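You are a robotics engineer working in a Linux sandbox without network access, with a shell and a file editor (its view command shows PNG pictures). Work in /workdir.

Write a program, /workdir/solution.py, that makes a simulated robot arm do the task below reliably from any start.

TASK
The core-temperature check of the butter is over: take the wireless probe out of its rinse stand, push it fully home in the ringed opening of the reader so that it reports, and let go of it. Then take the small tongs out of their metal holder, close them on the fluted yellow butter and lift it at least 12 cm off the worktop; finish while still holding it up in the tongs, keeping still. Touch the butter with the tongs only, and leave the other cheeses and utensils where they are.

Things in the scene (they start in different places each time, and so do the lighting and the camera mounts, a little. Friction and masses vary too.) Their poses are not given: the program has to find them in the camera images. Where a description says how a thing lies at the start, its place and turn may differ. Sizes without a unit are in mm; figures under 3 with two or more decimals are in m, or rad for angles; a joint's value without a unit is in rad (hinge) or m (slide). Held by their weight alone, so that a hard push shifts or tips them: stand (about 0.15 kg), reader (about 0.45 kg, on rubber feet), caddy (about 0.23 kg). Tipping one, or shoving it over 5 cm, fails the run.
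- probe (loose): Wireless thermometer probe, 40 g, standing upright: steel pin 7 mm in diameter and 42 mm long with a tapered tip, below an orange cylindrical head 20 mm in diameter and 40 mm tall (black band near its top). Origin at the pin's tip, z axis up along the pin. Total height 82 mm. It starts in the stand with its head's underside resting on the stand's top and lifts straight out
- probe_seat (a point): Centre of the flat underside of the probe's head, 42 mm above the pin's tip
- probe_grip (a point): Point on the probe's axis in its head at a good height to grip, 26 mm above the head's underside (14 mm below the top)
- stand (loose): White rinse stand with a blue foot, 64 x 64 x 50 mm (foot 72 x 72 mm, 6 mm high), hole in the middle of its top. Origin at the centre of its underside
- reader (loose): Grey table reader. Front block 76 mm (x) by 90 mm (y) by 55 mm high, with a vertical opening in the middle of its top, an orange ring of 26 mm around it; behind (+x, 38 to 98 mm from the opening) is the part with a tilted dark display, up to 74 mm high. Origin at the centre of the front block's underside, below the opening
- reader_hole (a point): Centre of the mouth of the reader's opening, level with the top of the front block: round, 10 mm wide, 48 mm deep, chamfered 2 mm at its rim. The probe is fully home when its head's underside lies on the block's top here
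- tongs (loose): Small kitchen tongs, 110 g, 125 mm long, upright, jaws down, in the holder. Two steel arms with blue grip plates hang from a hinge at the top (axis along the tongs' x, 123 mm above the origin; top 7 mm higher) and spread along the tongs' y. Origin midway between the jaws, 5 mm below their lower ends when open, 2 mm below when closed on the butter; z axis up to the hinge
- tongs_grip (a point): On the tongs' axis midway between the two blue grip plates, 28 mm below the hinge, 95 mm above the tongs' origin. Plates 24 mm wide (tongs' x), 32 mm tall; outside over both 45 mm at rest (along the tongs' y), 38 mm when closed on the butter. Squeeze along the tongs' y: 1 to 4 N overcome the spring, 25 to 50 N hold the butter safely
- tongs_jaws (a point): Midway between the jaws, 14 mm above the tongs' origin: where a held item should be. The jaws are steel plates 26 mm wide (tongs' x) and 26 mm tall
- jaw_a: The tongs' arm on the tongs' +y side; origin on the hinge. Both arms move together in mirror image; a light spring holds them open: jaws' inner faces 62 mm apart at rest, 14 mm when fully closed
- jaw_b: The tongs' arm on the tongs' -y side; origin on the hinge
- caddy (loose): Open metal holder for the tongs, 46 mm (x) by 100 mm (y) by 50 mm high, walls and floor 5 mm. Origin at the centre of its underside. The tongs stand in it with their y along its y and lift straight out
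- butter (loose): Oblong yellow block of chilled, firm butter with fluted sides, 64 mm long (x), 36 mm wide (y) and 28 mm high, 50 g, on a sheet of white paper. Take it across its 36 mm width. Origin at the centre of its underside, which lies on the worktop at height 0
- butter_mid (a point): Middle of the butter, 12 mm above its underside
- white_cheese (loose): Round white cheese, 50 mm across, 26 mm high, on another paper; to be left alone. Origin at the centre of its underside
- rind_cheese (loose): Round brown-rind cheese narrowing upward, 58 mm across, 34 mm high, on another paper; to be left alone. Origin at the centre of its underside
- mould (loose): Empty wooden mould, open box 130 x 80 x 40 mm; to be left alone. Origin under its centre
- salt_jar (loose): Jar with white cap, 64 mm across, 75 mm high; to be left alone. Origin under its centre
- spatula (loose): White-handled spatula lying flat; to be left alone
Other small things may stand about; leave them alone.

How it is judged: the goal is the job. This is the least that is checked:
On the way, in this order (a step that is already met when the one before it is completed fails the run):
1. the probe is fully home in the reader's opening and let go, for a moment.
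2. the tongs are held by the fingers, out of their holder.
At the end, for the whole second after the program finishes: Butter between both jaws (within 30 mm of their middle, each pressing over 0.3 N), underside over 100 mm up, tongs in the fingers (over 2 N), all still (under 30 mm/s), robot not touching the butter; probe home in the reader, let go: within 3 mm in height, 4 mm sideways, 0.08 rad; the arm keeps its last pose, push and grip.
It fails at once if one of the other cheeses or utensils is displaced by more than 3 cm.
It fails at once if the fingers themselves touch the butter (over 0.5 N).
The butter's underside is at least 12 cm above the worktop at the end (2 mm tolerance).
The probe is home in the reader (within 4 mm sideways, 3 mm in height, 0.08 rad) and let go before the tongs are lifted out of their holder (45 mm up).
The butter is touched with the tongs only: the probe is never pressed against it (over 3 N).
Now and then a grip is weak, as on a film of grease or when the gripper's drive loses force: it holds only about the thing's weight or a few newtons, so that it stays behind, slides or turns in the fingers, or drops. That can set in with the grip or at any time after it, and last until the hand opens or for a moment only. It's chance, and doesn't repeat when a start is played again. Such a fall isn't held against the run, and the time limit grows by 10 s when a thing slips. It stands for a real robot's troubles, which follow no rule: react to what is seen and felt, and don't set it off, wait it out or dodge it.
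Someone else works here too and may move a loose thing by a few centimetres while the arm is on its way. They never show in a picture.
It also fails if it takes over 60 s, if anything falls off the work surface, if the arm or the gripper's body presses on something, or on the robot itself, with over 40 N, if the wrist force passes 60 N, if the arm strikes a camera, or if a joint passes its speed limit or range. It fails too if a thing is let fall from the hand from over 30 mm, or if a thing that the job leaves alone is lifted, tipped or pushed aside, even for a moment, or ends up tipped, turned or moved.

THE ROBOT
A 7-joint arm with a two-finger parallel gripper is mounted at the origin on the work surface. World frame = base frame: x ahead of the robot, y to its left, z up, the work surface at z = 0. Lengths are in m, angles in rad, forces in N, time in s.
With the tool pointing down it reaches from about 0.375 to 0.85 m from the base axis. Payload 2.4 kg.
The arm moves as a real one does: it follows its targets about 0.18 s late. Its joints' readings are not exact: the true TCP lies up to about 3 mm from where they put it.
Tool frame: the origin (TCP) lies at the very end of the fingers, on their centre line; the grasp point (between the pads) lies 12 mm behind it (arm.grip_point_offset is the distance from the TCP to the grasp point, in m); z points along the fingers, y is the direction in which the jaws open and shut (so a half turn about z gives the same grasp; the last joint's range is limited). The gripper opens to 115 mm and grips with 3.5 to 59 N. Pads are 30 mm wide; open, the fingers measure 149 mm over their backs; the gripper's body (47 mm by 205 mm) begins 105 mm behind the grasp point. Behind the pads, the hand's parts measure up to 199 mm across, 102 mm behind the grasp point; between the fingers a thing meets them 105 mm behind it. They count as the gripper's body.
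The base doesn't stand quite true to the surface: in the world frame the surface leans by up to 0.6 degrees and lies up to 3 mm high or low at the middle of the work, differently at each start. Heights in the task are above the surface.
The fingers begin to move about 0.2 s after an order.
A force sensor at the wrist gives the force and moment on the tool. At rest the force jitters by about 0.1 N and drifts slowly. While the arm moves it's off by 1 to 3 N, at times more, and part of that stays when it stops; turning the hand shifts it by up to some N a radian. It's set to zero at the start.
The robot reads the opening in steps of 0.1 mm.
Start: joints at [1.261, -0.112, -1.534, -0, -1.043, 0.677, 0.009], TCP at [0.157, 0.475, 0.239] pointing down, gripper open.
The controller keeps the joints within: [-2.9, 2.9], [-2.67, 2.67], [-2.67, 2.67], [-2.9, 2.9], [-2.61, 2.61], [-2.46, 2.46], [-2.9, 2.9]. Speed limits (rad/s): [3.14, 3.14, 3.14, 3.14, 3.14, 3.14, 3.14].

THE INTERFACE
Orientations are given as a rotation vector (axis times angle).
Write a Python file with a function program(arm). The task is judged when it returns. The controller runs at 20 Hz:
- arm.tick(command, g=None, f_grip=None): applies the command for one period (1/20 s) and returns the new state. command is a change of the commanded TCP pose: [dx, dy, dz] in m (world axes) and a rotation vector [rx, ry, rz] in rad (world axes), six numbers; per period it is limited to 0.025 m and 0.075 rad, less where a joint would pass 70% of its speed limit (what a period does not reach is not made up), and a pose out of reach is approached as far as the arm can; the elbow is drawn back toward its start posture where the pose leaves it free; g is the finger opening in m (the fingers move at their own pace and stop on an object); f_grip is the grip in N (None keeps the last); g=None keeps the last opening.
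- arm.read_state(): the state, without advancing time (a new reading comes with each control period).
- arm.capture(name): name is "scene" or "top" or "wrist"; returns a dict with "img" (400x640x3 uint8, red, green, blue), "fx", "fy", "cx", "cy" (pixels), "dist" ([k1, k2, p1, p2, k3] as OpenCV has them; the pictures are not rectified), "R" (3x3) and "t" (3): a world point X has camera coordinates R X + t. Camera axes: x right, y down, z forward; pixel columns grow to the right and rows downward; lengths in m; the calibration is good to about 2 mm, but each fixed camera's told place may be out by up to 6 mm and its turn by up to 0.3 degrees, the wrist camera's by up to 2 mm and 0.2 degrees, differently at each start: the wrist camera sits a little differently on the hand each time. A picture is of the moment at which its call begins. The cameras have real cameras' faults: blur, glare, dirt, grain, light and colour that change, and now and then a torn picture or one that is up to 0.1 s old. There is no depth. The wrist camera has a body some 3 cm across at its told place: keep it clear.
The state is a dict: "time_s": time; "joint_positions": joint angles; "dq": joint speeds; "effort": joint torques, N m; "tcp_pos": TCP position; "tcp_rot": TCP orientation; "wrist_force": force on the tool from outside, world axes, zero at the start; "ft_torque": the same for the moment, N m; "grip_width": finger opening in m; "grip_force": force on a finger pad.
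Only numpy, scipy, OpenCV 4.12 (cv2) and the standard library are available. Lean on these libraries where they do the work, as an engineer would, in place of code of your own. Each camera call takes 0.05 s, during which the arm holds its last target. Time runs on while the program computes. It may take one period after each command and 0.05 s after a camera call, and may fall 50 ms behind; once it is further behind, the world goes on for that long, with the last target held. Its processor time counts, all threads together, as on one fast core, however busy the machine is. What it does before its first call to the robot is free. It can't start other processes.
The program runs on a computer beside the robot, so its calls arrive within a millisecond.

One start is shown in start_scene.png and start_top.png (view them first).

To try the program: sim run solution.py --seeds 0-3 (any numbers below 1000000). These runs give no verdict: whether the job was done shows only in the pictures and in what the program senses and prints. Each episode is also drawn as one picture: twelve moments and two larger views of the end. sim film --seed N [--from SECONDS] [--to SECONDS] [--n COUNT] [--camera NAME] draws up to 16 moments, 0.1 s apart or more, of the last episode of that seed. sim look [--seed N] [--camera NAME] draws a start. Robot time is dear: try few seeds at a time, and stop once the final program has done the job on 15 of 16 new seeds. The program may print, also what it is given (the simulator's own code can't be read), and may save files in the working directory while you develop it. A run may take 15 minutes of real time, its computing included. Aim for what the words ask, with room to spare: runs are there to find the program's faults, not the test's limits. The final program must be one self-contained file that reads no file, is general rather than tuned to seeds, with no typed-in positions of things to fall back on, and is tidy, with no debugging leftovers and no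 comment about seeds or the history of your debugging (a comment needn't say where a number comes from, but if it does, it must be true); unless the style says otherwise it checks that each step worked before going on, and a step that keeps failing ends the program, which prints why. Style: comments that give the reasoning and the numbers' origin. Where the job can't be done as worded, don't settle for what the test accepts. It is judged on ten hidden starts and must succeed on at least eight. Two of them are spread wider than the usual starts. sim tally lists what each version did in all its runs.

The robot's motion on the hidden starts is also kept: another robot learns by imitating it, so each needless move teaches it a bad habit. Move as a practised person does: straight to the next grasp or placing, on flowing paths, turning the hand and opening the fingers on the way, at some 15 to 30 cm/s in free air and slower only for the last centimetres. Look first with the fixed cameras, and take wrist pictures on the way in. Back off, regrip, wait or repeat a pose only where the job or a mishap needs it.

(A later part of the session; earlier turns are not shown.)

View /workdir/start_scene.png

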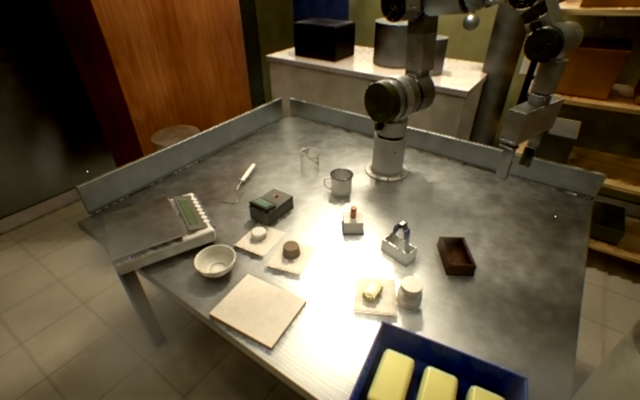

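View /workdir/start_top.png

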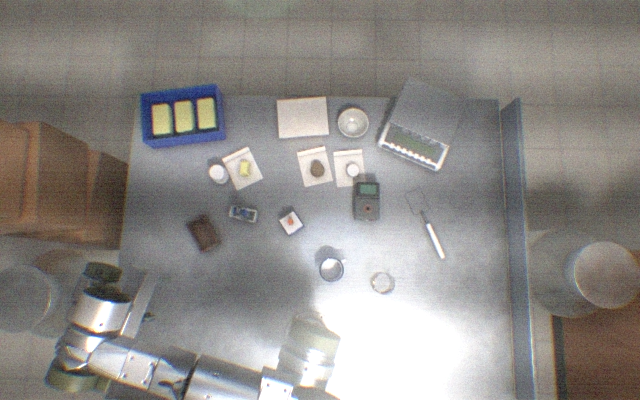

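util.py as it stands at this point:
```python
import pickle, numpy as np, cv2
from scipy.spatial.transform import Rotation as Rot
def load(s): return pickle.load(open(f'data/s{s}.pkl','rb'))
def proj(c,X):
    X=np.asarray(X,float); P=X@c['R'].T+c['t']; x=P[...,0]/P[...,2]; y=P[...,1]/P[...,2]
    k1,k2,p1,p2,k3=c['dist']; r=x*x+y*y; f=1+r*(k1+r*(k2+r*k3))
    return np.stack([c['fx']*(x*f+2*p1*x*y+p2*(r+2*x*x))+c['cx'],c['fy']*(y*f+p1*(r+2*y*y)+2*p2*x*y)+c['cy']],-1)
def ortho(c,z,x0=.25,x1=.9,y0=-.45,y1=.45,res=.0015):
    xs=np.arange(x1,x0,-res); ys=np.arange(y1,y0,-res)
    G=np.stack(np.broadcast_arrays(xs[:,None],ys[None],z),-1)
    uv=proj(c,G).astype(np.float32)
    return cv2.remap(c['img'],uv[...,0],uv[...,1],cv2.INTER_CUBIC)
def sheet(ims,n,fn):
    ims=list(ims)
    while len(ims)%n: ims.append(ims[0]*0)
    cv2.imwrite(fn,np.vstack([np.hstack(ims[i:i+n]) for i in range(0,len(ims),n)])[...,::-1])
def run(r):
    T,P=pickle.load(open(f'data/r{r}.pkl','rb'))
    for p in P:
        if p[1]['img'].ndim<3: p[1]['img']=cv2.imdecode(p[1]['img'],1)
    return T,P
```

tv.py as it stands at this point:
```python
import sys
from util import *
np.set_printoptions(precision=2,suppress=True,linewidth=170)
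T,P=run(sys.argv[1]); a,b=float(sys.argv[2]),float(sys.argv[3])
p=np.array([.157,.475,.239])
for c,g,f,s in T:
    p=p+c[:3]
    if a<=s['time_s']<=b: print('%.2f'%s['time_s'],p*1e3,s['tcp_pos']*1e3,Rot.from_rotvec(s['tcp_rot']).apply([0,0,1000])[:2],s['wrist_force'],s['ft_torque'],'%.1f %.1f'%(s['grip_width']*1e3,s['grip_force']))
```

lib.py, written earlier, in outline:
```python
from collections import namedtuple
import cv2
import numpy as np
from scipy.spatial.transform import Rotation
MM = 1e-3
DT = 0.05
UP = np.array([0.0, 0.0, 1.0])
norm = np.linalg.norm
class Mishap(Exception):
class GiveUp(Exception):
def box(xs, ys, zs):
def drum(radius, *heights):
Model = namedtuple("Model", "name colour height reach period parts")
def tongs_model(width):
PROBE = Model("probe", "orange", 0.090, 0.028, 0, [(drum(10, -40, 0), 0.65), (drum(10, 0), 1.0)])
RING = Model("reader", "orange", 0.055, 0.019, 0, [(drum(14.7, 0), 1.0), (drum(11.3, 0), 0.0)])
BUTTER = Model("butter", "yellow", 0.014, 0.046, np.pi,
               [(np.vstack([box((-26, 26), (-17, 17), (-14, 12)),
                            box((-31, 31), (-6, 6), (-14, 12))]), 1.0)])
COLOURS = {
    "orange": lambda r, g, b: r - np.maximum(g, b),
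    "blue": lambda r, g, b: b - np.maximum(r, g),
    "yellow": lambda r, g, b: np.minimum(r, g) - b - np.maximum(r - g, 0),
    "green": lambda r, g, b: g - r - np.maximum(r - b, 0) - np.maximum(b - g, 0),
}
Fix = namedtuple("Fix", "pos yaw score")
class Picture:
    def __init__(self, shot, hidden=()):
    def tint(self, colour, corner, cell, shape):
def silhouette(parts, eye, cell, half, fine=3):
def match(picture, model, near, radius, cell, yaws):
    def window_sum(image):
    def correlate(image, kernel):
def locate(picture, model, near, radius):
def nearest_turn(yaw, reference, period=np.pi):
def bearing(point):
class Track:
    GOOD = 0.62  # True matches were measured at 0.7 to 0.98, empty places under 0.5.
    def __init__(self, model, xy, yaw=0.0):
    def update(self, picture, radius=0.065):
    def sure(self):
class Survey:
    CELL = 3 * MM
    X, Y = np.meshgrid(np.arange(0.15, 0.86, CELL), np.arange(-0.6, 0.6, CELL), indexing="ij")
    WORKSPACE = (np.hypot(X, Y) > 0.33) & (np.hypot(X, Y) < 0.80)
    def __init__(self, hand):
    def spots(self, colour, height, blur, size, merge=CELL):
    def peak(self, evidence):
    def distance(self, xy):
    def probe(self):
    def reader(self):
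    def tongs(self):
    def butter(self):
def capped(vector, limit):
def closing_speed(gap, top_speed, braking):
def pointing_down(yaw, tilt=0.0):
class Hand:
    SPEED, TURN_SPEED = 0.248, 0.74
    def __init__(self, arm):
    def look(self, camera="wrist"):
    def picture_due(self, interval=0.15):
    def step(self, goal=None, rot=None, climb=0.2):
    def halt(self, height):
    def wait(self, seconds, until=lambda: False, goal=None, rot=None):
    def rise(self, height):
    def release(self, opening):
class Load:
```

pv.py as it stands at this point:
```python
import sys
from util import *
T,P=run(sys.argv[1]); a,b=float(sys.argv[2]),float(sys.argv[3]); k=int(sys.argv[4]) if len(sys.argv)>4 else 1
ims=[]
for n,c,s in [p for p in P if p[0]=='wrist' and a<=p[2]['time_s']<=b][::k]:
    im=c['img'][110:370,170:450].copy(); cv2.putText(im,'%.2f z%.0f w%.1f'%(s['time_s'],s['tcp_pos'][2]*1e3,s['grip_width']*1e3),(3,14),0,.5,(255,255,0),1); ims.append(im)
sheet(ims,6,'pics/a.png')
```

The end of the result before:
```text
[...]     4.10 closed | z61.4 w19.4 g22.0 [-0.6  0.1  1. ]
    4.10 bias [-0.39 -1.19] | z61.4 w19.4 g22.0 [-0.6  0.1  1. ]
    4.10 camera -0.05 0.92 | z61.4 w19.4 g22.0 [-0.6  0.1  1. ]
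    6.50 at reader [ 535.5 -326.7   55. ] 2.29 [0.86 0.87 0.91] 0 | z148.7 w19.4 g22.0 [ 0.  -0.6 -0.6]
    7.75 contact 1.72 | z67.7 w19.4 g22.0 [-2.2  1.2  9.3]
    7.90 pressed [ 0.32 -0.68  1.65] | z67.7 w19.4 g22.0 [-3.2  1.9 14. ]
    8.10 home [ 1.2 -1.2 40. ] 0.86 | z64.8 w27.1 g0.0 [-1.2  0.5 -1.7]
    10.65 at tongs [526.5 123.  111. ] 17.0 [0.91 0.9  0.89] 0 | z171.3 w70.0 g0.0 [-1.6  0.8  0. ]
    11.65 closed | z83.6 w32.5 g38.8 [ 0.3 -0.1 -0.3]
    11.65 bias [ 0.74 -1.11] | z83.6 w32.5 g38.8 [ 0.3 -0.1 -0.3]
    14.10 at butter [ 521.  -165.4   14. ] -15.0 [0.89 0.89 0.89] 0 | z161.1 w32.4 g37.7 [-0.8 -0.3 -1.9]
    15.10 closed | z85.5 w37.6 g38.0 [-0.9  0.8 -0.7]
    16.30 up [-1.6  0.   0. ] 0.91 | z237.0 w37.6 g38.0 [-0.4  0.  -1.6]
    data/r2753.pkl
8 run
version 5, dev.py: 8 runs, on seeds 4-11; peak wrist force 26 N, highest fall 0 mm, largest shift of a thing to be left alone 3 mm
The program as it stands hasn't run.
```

```bash
cd /workdir; python3 -c "
from util import *
ims=[]
for r,ts in (('5221',(4.9,5.2,5.45,5.7,6.0,6.3,6.6,7.2,8,8.85,11.3,12.5)),('2747',(12,14,15.2,16.1,16.3,16.7)),('4514',(3.7,4.6,4.85,5.1,5.5,6))):
  T,P=run(r)
  for t in ts:
    n,c,s=min(P,key=lambda p:abs(p[2]['time_s']-t)); im=c['img'][100:380,170:450].copy(); cv2.putText(im,'%.2f'%s['time_s'],(3,14),0,.5,(255,0,0),1); ims.append(im)
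sheet(ims,6,'pics/a.png')"
```

View /workdir/pics/a.png

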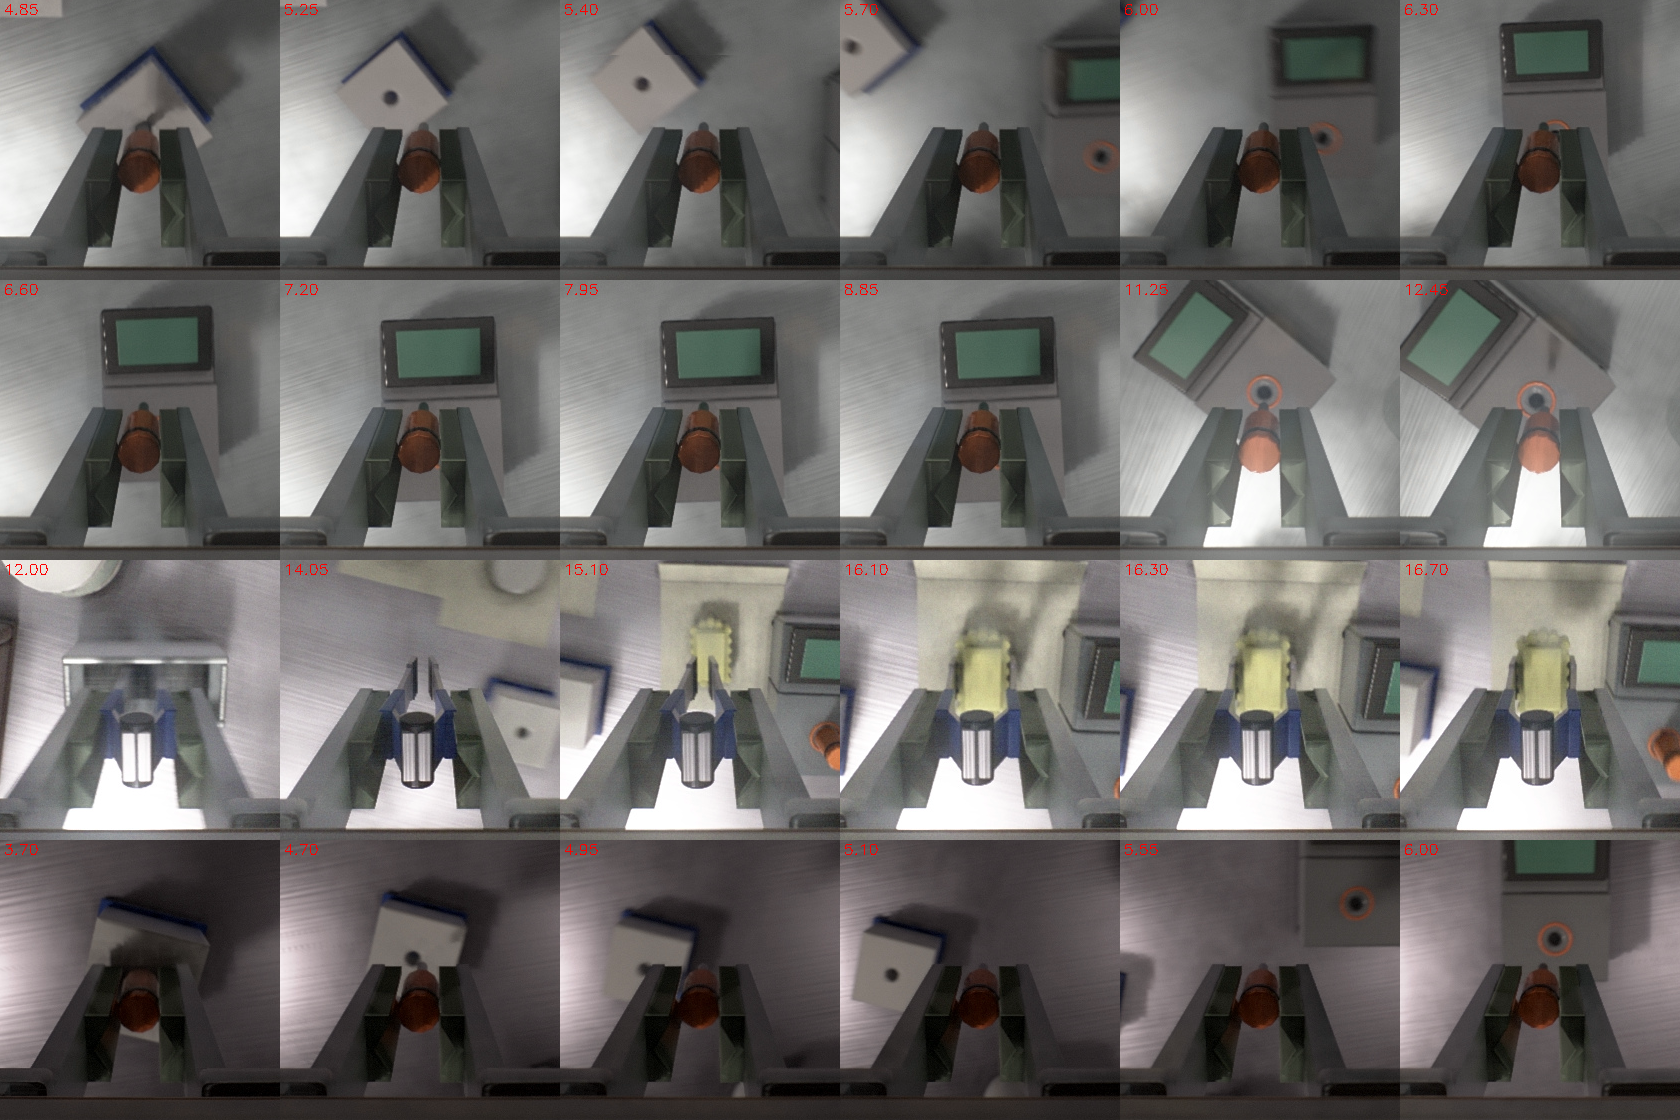

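```bash
cd /workdir; python3 tv.py 5221 11.1 11.9; python3 tv.py 5221 12.7 13.05; python3 tv.py 4514 3.7 4.9; cat p1.py p2.py p3.py p4.py > lib.py; python3 -c "
from util import *
from lib import *
ims=[]
for r,ts in (('5221',(4.1,5.4,5.55,5.7,5.85,6,6.15,6.3,8,8.85,11.25,12.45)),('2747',(12,14,15.2,16.1,16.3,16.7)),('4514',(3.7,4.6,4.95,5.1,5.5,6))):
  T,P=run(r)
  for t in ts:
    n,c,s=min(P,key=lambda p:abs(p[2]['time_s']-t)); v=Picture(c).in_frame(s['tcp_pos'],Rot.from_rotvec(s['tcp_rot']))
    print(r,t,v.gain,v.eye)
    im=np.dstack([np.clip(v.tint('blue' if r=='2747' else 'orange',np.array([-.04,-.03,0]),.0003,(270,200))*800,0,255).astype(np.uint8)]*3); cv2.putText(im,'%.2f'%s['time_s'],(3,14),0,.5,(255,0,0),1); ims.append(im)
sheet(ims,8,'pics/a.png')"
```

View /workdir/pics/a.png

```text
11.10 [ 346.65 -220.43  162.6 ] [ 368.   -213.72  168.77] [ 26.58 -31.82] [0.13 1.61 1.02] [ 0.13 -0.15 -0.01] 19.4 22.0
11.20 [ 345.   -221.27  150.39] [ 352.42 -221.57  167.31] [ 19.99 -30.48] [-3.15 -1.87 -0.72] [-0.08  0.23 -0.03] 19.4 22.0
11.25 [ 346.47 -220.32  143.39] [ 348.5  -223.35  164.18] [ 20.   -29.87] [-1.91 -0.2  -0.11] [ 0.05  0.14 -0.02] 19.4 22.0
11.35 [ 347.6  -219.21  129.39] [ 342.68 -224.19  151.53] [ 15.83 -27.03] [-2.34 -0.83 -2.15] [-0.03  0.08 -0.02] 19.4 22.0
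11.40 [ 347.64 -219.17  123.87] [ 340.62 -222.82  145.05] [ 12.85 -24.19] [-3.23  0.06 -1.8 ] [ 0.1   0.23 -0.03] 19.4 22.0
11.45 [ 347.64 -219.17  119.13] [ 342.49 -223.66  139.63] [ 17.99 -27.17] [-1.44 -0.43  0.34] [ 0.03  0.   -0.03] 19.4 22.0
11.50 [ 347.64 -219.17  115.07] [ 343.86 -224.71  132.86] [ 21.17 -29.32] [-0.6  -2.01 -0.34] [-0.09 -0.08 -0.02] 19.4 22.0
11.55 [ 347.65 -219.17  111.57] [ 342.7  -223.94  125.69] [ 18.12 -27.3 ] [-1.78 -0.87 -1.41] [-0.01  0.06 -0.03] 19.4 22.0
11.60 [ 347.65 -219.18  108.57] [ 341.75 -223.17  119.54] [ 15.51 -25.45] [-2.63 -0.68 -1.41] [ 0.06  0.07 -0.02] 19.4 22.0
11.65 [ 347.65 -219.18  105.82] [ 341.74 -223.4   114.71] [ 15.3  -25.62] [-2.42 -1.02 -1.76] [-0.01  0.07 -0.03] 19.4 22.0
11.70 [ 347.65 -219.18  103.07] [ 342.27 -223.56  110.86] [ 16.24 -26.01] [-1.69 -0.58 -1.57] [ 0.01  0.02 -0.03] 19.4 22.0
11.75 [ 347.65 -219.18  100.32] [ 342.98 -224.4   109.55] [ 17.52 -27.54] [-4.01  0.72 15.42] [ 0.27  0.7  -0.05] 19.4 22.0
11.80 [ 347.65 -219.18  111.55] [ 344.09 -225.33  108.88] [ 19.97 -29.56] [-5.63  1.49 27.51] [ 0.09  0.99 -0.06] 19.4 22.0
11.85 [ 347.65 -219.18  111.95] [ 345.25 -226.48  108.11] [ 22.67 -31.85] [-4.41 -1.64 27.15] [-0.35  0.86 -0.05] 19.6 22.1
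11.90 [ 347.65 -219.18  112.98] [ 344.99 -226.12  108.15] [ 22.14 -31.29] [-5.19 -0.58 23.76] [-0.24  0.88 -0.05] 19.6 22.0
12.70 [ 348.24 -219.77  115.39] [ 344.34 -224.78  133.25] [ 20.27 -28.82] [-1.58 -0.42  0.54] [ 0.    0.03 -0.02] 19.4 21.9
12.75 [ 348.24 -219.77  111.85] [ 344.91 -224.84  127.62] [ 21.32 -29.22] [-0.69 -1.19 -1.31] [-0.03 -0.06 -0.02] 19.4 21.9
12.80 [ 348.24 -219.77  108.81] [ 343.72 -224.07  121.48] [ 18.27 -27.35] [-2.35 -0.39 -1.5 ] [ 0.01  0.06 -0.02] 19.4 21.9
12.85 [ 348.24 -219.77  106.06] [ 342.91 -223.42  116.07] [ 16.02 -25.85] [-1.86 -0.28 -1.49] [ 0.03  0.06 -0.03] 19.4 21.9
12.90 [ 348.24 -219.77  103.31] [ 342.87 -223.39  111.68] [ 15.63 -25.66] [-1.96 -0.58 -0.93] [ 0.01  0.05 -0.02] 19.4 21.9
12.95 [ 348.24 -219.77  100.56] [ 343.36 -223.79  108.85] [ 16.35 -26.32] [-3.46  0.69 17.2 ] [-0.    0.42 -0.04] 19.6 22.0
13.00 [ 348.24 -219.77  110.85] [ 344.35 -225.18  108.44] [ 18.64 -29.2 ] [-5.32 -0.52 22.86] [-0.17  0.99 -0.04] 19.6 22.0
13.05 [ 348.24 -219.77  111.25] [ 345.47 -226.19  107.76] [ 21.02 -31.14] [-4.3  -2.48 24.08] [-0.61  0.91 -0.04] 19.6 22.1
3.70 [426.9   17.25  61.  ] [427.14  17.08  61.18] [1.21 0.05] [ 0.88 -0.54  0.08] [-0.06 -0.02  0.02] 19.4 22.0
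3.80 [426.9   17.25  61.8 ] [427.14  17.06  61.16] [1.17 0.03] [ 0.58 -0.68  1.55] [-0.06  0.02  0.02] 19.4 22.0
3.85 [426.9   17.25  63.09] [427.14  17.07  61.15] [1.16 0.05] [ 0.41 -0.79  1.58] [-0.05  0.03  0.02] 19.4 22.0
3.90 [426.9   17.25  64.94] [427.14  17.07  61.16] [1.18 0.03] [ 0.45 -0.7   1.44] [-0.06  0.01  0.01] 19.4 22.0
3.95 [426.9   17.25  67.33] [427.15  17.07  61.17] [1.19 0.05] [ 0.39 -0.67  1.6 ] [-0.06  0.01  0.03] 19.4 22.0
4.00 [426.9   17.25  70.24] [427.14  17.07  61.16] [1.17 0.04] [ 0.65 -0.56  1.48] [-0.06  0.01  0.02] 19.4 22.0
4.05 [426.9   17.25  73.68] [427.06  17.08  61.18] [0.98 0.06] [ 1.95 -0.65 -0.23] [-0.05 -0.19  0.03] 19.4 22.0
4.10 [426.9   17.25  77.64] [425.1   17.06  61.78] [-3.54  0.03] [ 0.9  -0.35 -2.1 ] [-0.03 -0.18  0.03] 19.4 22.0
4.15 [426.9   17.25  82.12] [423.37  16.94  64.3 ] [-7.63 -0.25] [-0.28 -0.78 -2.02] [-0.05  0.03  0.03] 19.4 22.0
4.20 [426.9   17.25  87.12] [423.88  16.93  68.52] [-6.62 -0.29] [ 0.29 -0.74 -1.2 ] [-0.06  0.01  0.03] 19.4 22.0
4.25 [426.9   17.25  92.63] [425.23  16.99  73.55] [-3.64 -0.15] [ 1.35 -0.12 -0.75] [-0.06 -0.07  0.03] 19.4 22.0
4.30 [426.9   17.25  98.65] [426.05  17.03  78.89] [-1.76 -0.07] [ 0.48 -0.59 -0.5 ] [-0.06 -0.05  0.02] 19.4 22.0
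4.35 [426.9   17.25 105.19] [426.17  17.04  84.37] [-1.45 -0.04] [ 1.08 -0.32 -0.6 ] [-0.06 -0.01  0.03] 19.4 22.0
4.40 [426.9   17.25 112.24] [426.2   17.06  90.08] [-1.3  -0.01] [ 1.3  -0.51 -0.96] [-0.08 -0.01  0.03] 19.4 22.0
4.45 [426.9   17.25 119.8 ] [426.27  17.05  96.22] [-1.09 -0.  ] [ 0.9   0.18 -0.79] [-0.05  0.01  0.03] 19.4 22.0
4.55 [428.34   9.89 135.09] [427.23  17.06 109.57] [1.31 0.03] [ 0.05 -0.95 -0.21] [-0.07 -0.    0.02] 19.4 22.0
4.60 [429.77   2.53 142.74] [427.75  16.88 115.54] [2.22 0.88] [ 1.92  1.23 -1.46] [ 0.11 -0.13  0.03] 19.4 22.0
4.65 [431.67  -7.23 149.86] [426.61  13.98 122.25] [-1.93  0.62] [ 0.38  1.17 -2.42] [0.07 0.06 0.03] 19.4 22.0
4.70 [433.71 -17.65 156.27] [427.51   8.88 130.61] [-2.17  0.36] [-0.18  0.35 -1.08] [0.02 0.06 0.03] 19.4 22.0
4.80 [438.01 -39.72 166.68] [433.24  -6.06 146.65] [ 4.98 -1.06] [ 0.89 -1.68 -0.78] [-0.18 -0.09  0.02] 19.4 22.0
4.85 [440.27 -51.3  170.49] [434.34 -12.59 152.68] [5.34 0.23] [-0.05  2.91 -1.75] [ 0.22 -0.03  0.03] 19.7 12.3
4.90 [442.58 -63.17 173.25] [435.35 -23.25 159.23] [ 4.09 -0.58] [-0.78  1.61 -1.37] [0.04 0.11 0.03] 19.9 3.1
5221 4.1 [1.        0.9945355 1.0097681] [-0.07556677 -0.00747059 -0.1948838 ]
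5221 5.4 [1.        0.9929578 1.009901 ] [-0.07556961 -0.00747915 -0.19489006]
5221 5.55 [1.        0.9946524 1.009901 ] [-0.0755691  -0.00747777 -0.1948869 ]
5221 5.7 [1.         0.99477804 1.0103092 ] [-0.08199831  0.00422415 -0.19430103]
5221 5.85 [1.         0.99421966 1.009901  ] [-0.07556992 -0.00747717 -0.19488739]
5221 6 [1.        0.9929578 1.0097088] [-0.08335964  0.00232786 -0.18738376]
5221 6.15 [1.        0.9919355 1.0092592] [-0.07557162 -0.00747148 -0.19488828]
5221 6.3 [1.         0.99224806 1.0088495 ] [-0.0755736  -0.0074743  -0.19488651]
5221 8 [1.         0.99285716 1.0078125 ] [-0.07556957 -0.00747149 -0.19487925]
5221 8.85 [1.         0.99270076 1.007874  ] [-0.07556734 -0.00747993 -0.19488446]
5221 11.25 [1.        0.9929078 1.0072993] [-0.07556748 -0.00747945 -0.19488145]
5221 12.45 [1.        0.9930556 1.0072993] [-0.0755694  -0.00747211 -0.19488629]
2747 12 [0.9833333 1.0164609 1.0021367] [-0.07556295 -0.00747395 -0.19488838]
2747 14 [0.98118967 1.0127504  1.0026882 ] [-0.07556397 -0.00746789 -0.1948881 ]
2747 15.2 [0.9806763 1.0030937 1.006861 ] [-0.07556077 -0.00747592 -0.19488897]
2747 16.1 [0.9810298  0.99841267 1.0081301 ] [-0.0755617  -0.00746876 -0.19487958]
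2747 16.3 [0.981352  0.9985508 1.0082644] [-0.07556822 -0.00747097 -0.19489037]
2747 16.7 [0.98039216 1.0022988  1.0074074 ] [-0.07556068 -0.00747443 -0.19487924]
4514 3.7 [0.94623655 1.0388349  1.02      ] [-0.07556723 -0.00747759 -0.19488986]
4514 4.6 [0.9476191 1.0381526 1.020202 ] [-0.07556606 -0.00746857 -0.19488591]
4514 4.95 [0.94736844 1.0375293  1.0205128 ] [-0.07556671 -0.00748208 -0.19488616]
4514 5.1 [0.9468085 1.0370371 1.0211641] [-0.07556589 -0.00747579 -0.19489748]
4514 5.5 [0.9504505 1.0344827 1.0206186] [-0.07556889 -0.00746756 -0.19487875]
4514 6 [0.95238096 1.0344827  1.0191083 ] [-0.07508926 -0.00312905 -0.2041018 ]
```

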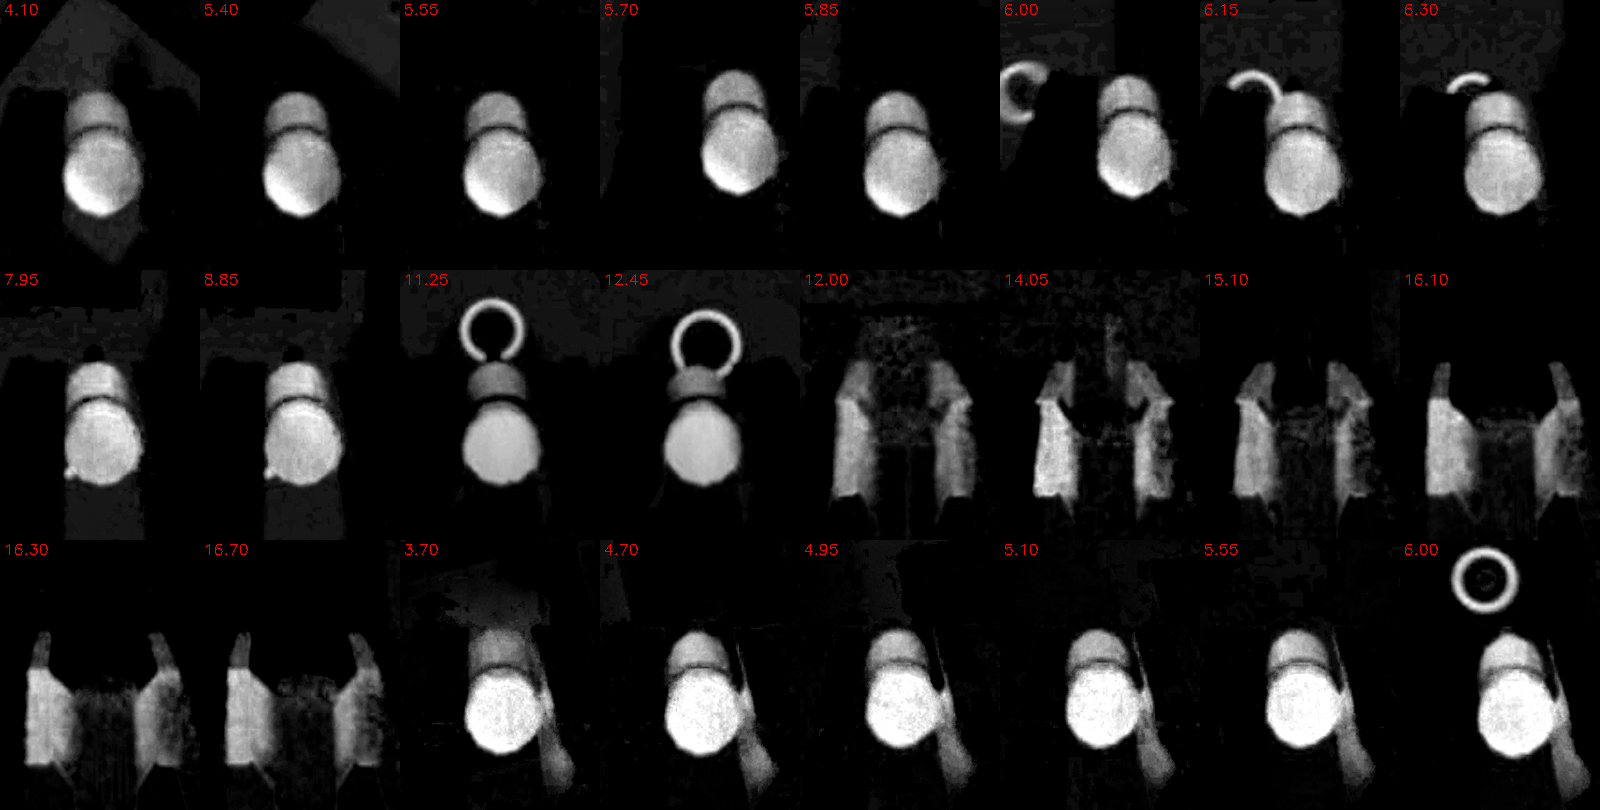

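```bash
cd /workdir; python3 tv.py 5221 8.6 11.1 | cut -c1-75; python3 -c "
from util import *
np.set_printoptions(precision=2,suppress=True,linewidth=170)
T,P=run('5221')
for c,g,f,s in T:
  if 9<s['time_s']<11.2: print('%.2f'%s['time_s'],np.linalg.norm(c[:3]).round(4),np.linalg.norm(c[3:]).round(4),s['joint_positions'],s['dq'])
"
```

```text
8.65 [ 373.23 -213.49  140.83] [ 373.21 -213.91  140.45] [258.52 -78.96] [-
8.70 [ 373.23 -213.49  140.83] [ 373.23 -213.92  140.46] [258.56 -78.99] [-
8.80 [ 378.1  -210.35  145.59] [ 373.24 -213.93  140.46] [258.59 -79.02] [-
8.85 [ 382.97 -207.19  150.34] [ 373.24 -213.91  140.44] [258.35 -79.29] [-
8.95 [ 396.41 -195.57  162.25] [ 377.02 -209.67  142.82] [257.98 -81.49] [-
9.00 [ 402.65 -189.82  166.26] [ 379.94 -209.21  146.44] [256.87 -87.41] [-
9.10 [ 413.51 -179.8   167.17] [ 389.56 -199.66  155.04] [245.27 -88.68] [-
9.15 [ 417.74 -175.89  164.25] [ 394.41 -196.81  158.68] [239.47 -91.94] [-
9.25 [ 422.   -171.97  153.74] [ 405.61 -187.17  161.1 ] [222.81 -91.47] [-
9.30 [ 421.45 -172.47  147.87] [ 408.77 -183.95  159.88] [212.43 -91.58] [-
9.40 [ 420.02 -173.8   139.48] [ 414.57 -178.84  151.69] [190.67 -89.41] [ 
9.45 [ 419.94 -173.86  136.3 ] [ 413.9  -177.17  146.54] [176.39 -86.83] [-
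9.55 [ 419.94 -173.87  133.18] [ 414.5  -177.32  137.82] [153.63 -83.79] [-
9.60 [ 419.94 -173.87  132.84] [ 413.47 -176.93  134.24] [141.23 -80.75] [-
9.70 [ 419.94 -173.87  132.8 ] [ 413.98 -177.39  130.07] [119.64 -74.9 ] [-
9.75 [ 419.94 -173.87  132.8 ] [ 413.63 -177.2   128.85] [108.99 -71.21] [-
9.85 [ 419.94 -173.87  132.8 ] [ 414.15 -177.7   128.05] [ 87.84 -63.47] [-
9.90 [ 419.94 -173.87  132.8 ] [ 414.11 -177.36  127.82] [ 77.91 -59.37] [-
10.00 [ 419.94 -173.87  132.8 ] [ 414.47 -177.93  127.76] [ 57.57 -51.88] [
10.05 [ 419.94 -173.87  132.8 ] [ 414.43 -177.69  127.62] [ 49.35 -47.58] [
10.15 [ 419.94 -173.87  132.8 ] [ 414.63 -177.61  127.48] [ 35.43 -38.92] [
10.20 [ 419.94 -173.87  132.8 ] [ 414.58 -177.49  127.4 ] [ 30.44 -35.64] [
10.30 [ 419.94 -173.87  132.8 ] [ 414.38 -177.47  127.65] [ 22.27 -30.38] [
10.35 [ 419.94 -173.87  132.8 ] [ 414.56 -177.59  128.08] [ 20.26 -29.07] [
10.45 [ 419.94 -173.87  132.8 ] [ 415.06 -177.84  128.95] [ 18.71 -27.85] [
10.50 [ 419.94 -173.87  132.8 ] [ 415.13 -177.87  129.2 ] [ 18.16 -27.49] [
10.60 [ 414.97 -177.04  137.44] [ 415.19 -177.9   129.48] [ 17.53 -27.09] [
10.65 [ 409.93 -180.25  141.97] [ 414.99 -177.99  129.61] [ 17.3  -26.43] [
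10.75 [ 394.2  -190.28  154.26] [ 410.49 -181.39  131.7 ] [ 14.43 -25.66] [
10.80 [ 385.09 -196.1   160.34] [ 407.6  -183.15  135.31] [ 15.69 -24.74] [
10.90 [ 369.01 -206.35  169.56] [ 393.85 -193.83  148.99] [ 16.63 -27.52] [
10.95 [ 361.97 -210.84  171.08] [ 390.54 -198.41  155.84] [ 25.   -29.47] [
11.05 [ 350.4  -218.13  167.32] [ 372.75 -210.12  165.76] [ 22.58 -31.49] [
11.10 [ 346.65 -220.43  162.6 ] [ 368.   -213.72  168.77] [ 26.58 -31.82] [
9.10 0.0148 0.074 [-0.51 -0.6  -2.09  0.04 -1.1   0.29 -0.13] [ 0.49  0.25  0.32 -0.18  0.07  0.13  0.95]
9.15 0.0065 0.037 [-0.49 -0.59 -2.08  0.03 -1.1   0.3  -0.07] [ 0.53  0.33  0.34 -0.28  0.06  0.21  1.16]
9.25 0.012 0.074 [-0.43 -0.55 -2.04  0.01 -1.09  0.32  0.04] [ 0.42  0.37  0.24 -0.15  0.11  0.12  0.98]
9.30 0.0059 0.037 [-0.42 -0.53 -2.03  0.   -1.08  0.32  0.09] [ 0.38  0.39  0.21 -0.19  0.1   0.15  1.1 ]
9.40 0.0086 0.074 [-0.39 -0.49 -2.02 -0.01 -1.07  0.33  0.19] [ 0.19  0.36  0.07 -0.1   0.1   0.07  0.82]
9.45 0.0032 0.037 [-0.38 -0.47 -2.02 -0.02 -1.06  0.34  0.23] [ 0.13  0.34  0.1  -0.08  0.07  0.12  0.88]
9.55 0.0031 0.074 [-0.37 -0.44 -2.01 -0.02 -1.05  0.35  0.31] [ 0.04  0.31  0.08 -0.05  0.08  0.07  0.69]
9.60 0.0003 0.037 [-0.37 -0.42 -2.   -0.02 -1.05  0.35  0.35] [ 0.04  0.31  0.15 -0.03  0.04  0.17  0.8 ]
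9.70 0.0 0.074 [-0.37 -0.39 -1.98 -0.03 -1.04  0.37  0.42] [ 0.01  0.29  0.17 -0.02  0.06  0.12  0.65]
9.75 0.0 0.037 [-0.37 -0.38 -1.97 -0.03 -1.04  0.37  0.46] [0.01 0.3  0.22 0.   0.01 0.21 0.76]
9.85 0.0 0.0716 [-0.37 -0.34 -1.95 -0.03 -1.04  0.39  0.53] [0.   0.27 0.21 0.   0.04 0.15 0.61]
9.90 0.0 0.03 [-0.37 -0.33 -1.94 -0.03 -1.04  0.4   0.56] [ 0.01  0.28  0.24  0.01 -0.    0.23  0.7 ]
10.00 0.0 0.0462 [-0.37 -0.3  -1.91 -0.03 -1.04  0.42  0.62] [-0.01  0.24  0.2   0.01  0.03  0.14  0.53]
10.05 0.0 0.0165 [-0.37 -0.29 -1.9  -0.03 -1.04  0.43  0.65] [-0.02  0.22  0.19  0.04 -0.    0.18  0.53]
10.15 0.0 0.0204 [-0.37 -0.27 -1.89 -0.02 -1.04  0.44  0.7 ] [-0.03  0.16  0.13  0.02  0.01  0.1   0.35]
10.20 0.0 0.0046 [-0.37 -0.26 -1.88 -0.02 -1.03  0.45  0.71] [-0.02  0.13  0.11  0.03 -0.    0.1   0.31]
10.30 0.0 0.0021 [-0.37 -0.25 -1.87 -0.02 -1.03  0.46  0.74] [-0.02  0.08  0.08  0.01  0.01  0.08  0.17]
10.35 0.0 0.0 [-0.37 -0.25 -1.87 -0.02 -1.03  0.46  0.74] [-0.01  0.05  0.06  0.01  0.01  0.05  0.12]
10.45 0.0 0.0 [-0.37 -0.25 -1.86 -0.02 -1.03  0.46  0.75] [-0.    0.02  0.03  0.    0.    0.03  0.05]
10.50 0.0 0.0 [-0.37 -0.25 -1.86 -0.02 -1.03  0.47  0.75] [-0.    0.01  0.02  0.    0.    0.02  0.03]
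10.60 0.0075 0.0 [-0.37 -0.24 -1.86 -0.02 -1.03  0.47  0.75] [-0.    0.    0.01  0.    0.    0.01 -0.  ]
10.65 0.0075 0.0 [-0.38 -0.24 -1.86 -0.02 -1.03  0.47  0.75] [-0.04 -0.    0.    0.02 -0.    0.03 -0.01]
10.75 0.0223 0.0 [-0.39 -0.25 -1.86 -0.02 -1.04  0.47  0.74] [-0.12 -0.13  0.01 -0.01 -0.12  0.07 -0.14]
10.80 0.0124 0.0 [-0.39 -0.26 -1.86 -0.02 -1.04  0.47  0.73] [-0.22 -0.24 -0.02  0.04 -0.15  0.03 -0.27]
10.90 0.0212 0.0 [-0.43 -0.29 -1.86 -0.02 -1.07  0.48  0.7 ] [-0.31 -0.35  0.04 -0.   -0.17  0.07 -0.3 ]
10.95 0.0085 0.0 [-0.44 -0.31 -1.86 -0.02 -1.07  0.49  0.69] [-0.34 -0.33 -0.03  0.05 -0.16  0.02 -0.39]
11.05 0.0142 0.0 [-0.48 -0.34 -1.86 -0.02 -1.09  0.49  0.65] [-0.33 -0.28 -0.05  0.02 -0.16  0.05 -0.33]
11.10 0.0064 0.0 [-0.5  -0.36 -1.87 -0.02 -1.1   0.49  0.63] [-0.32 -0.25 -0.12  0.03 -0.08 -0.03 -0.36]
```

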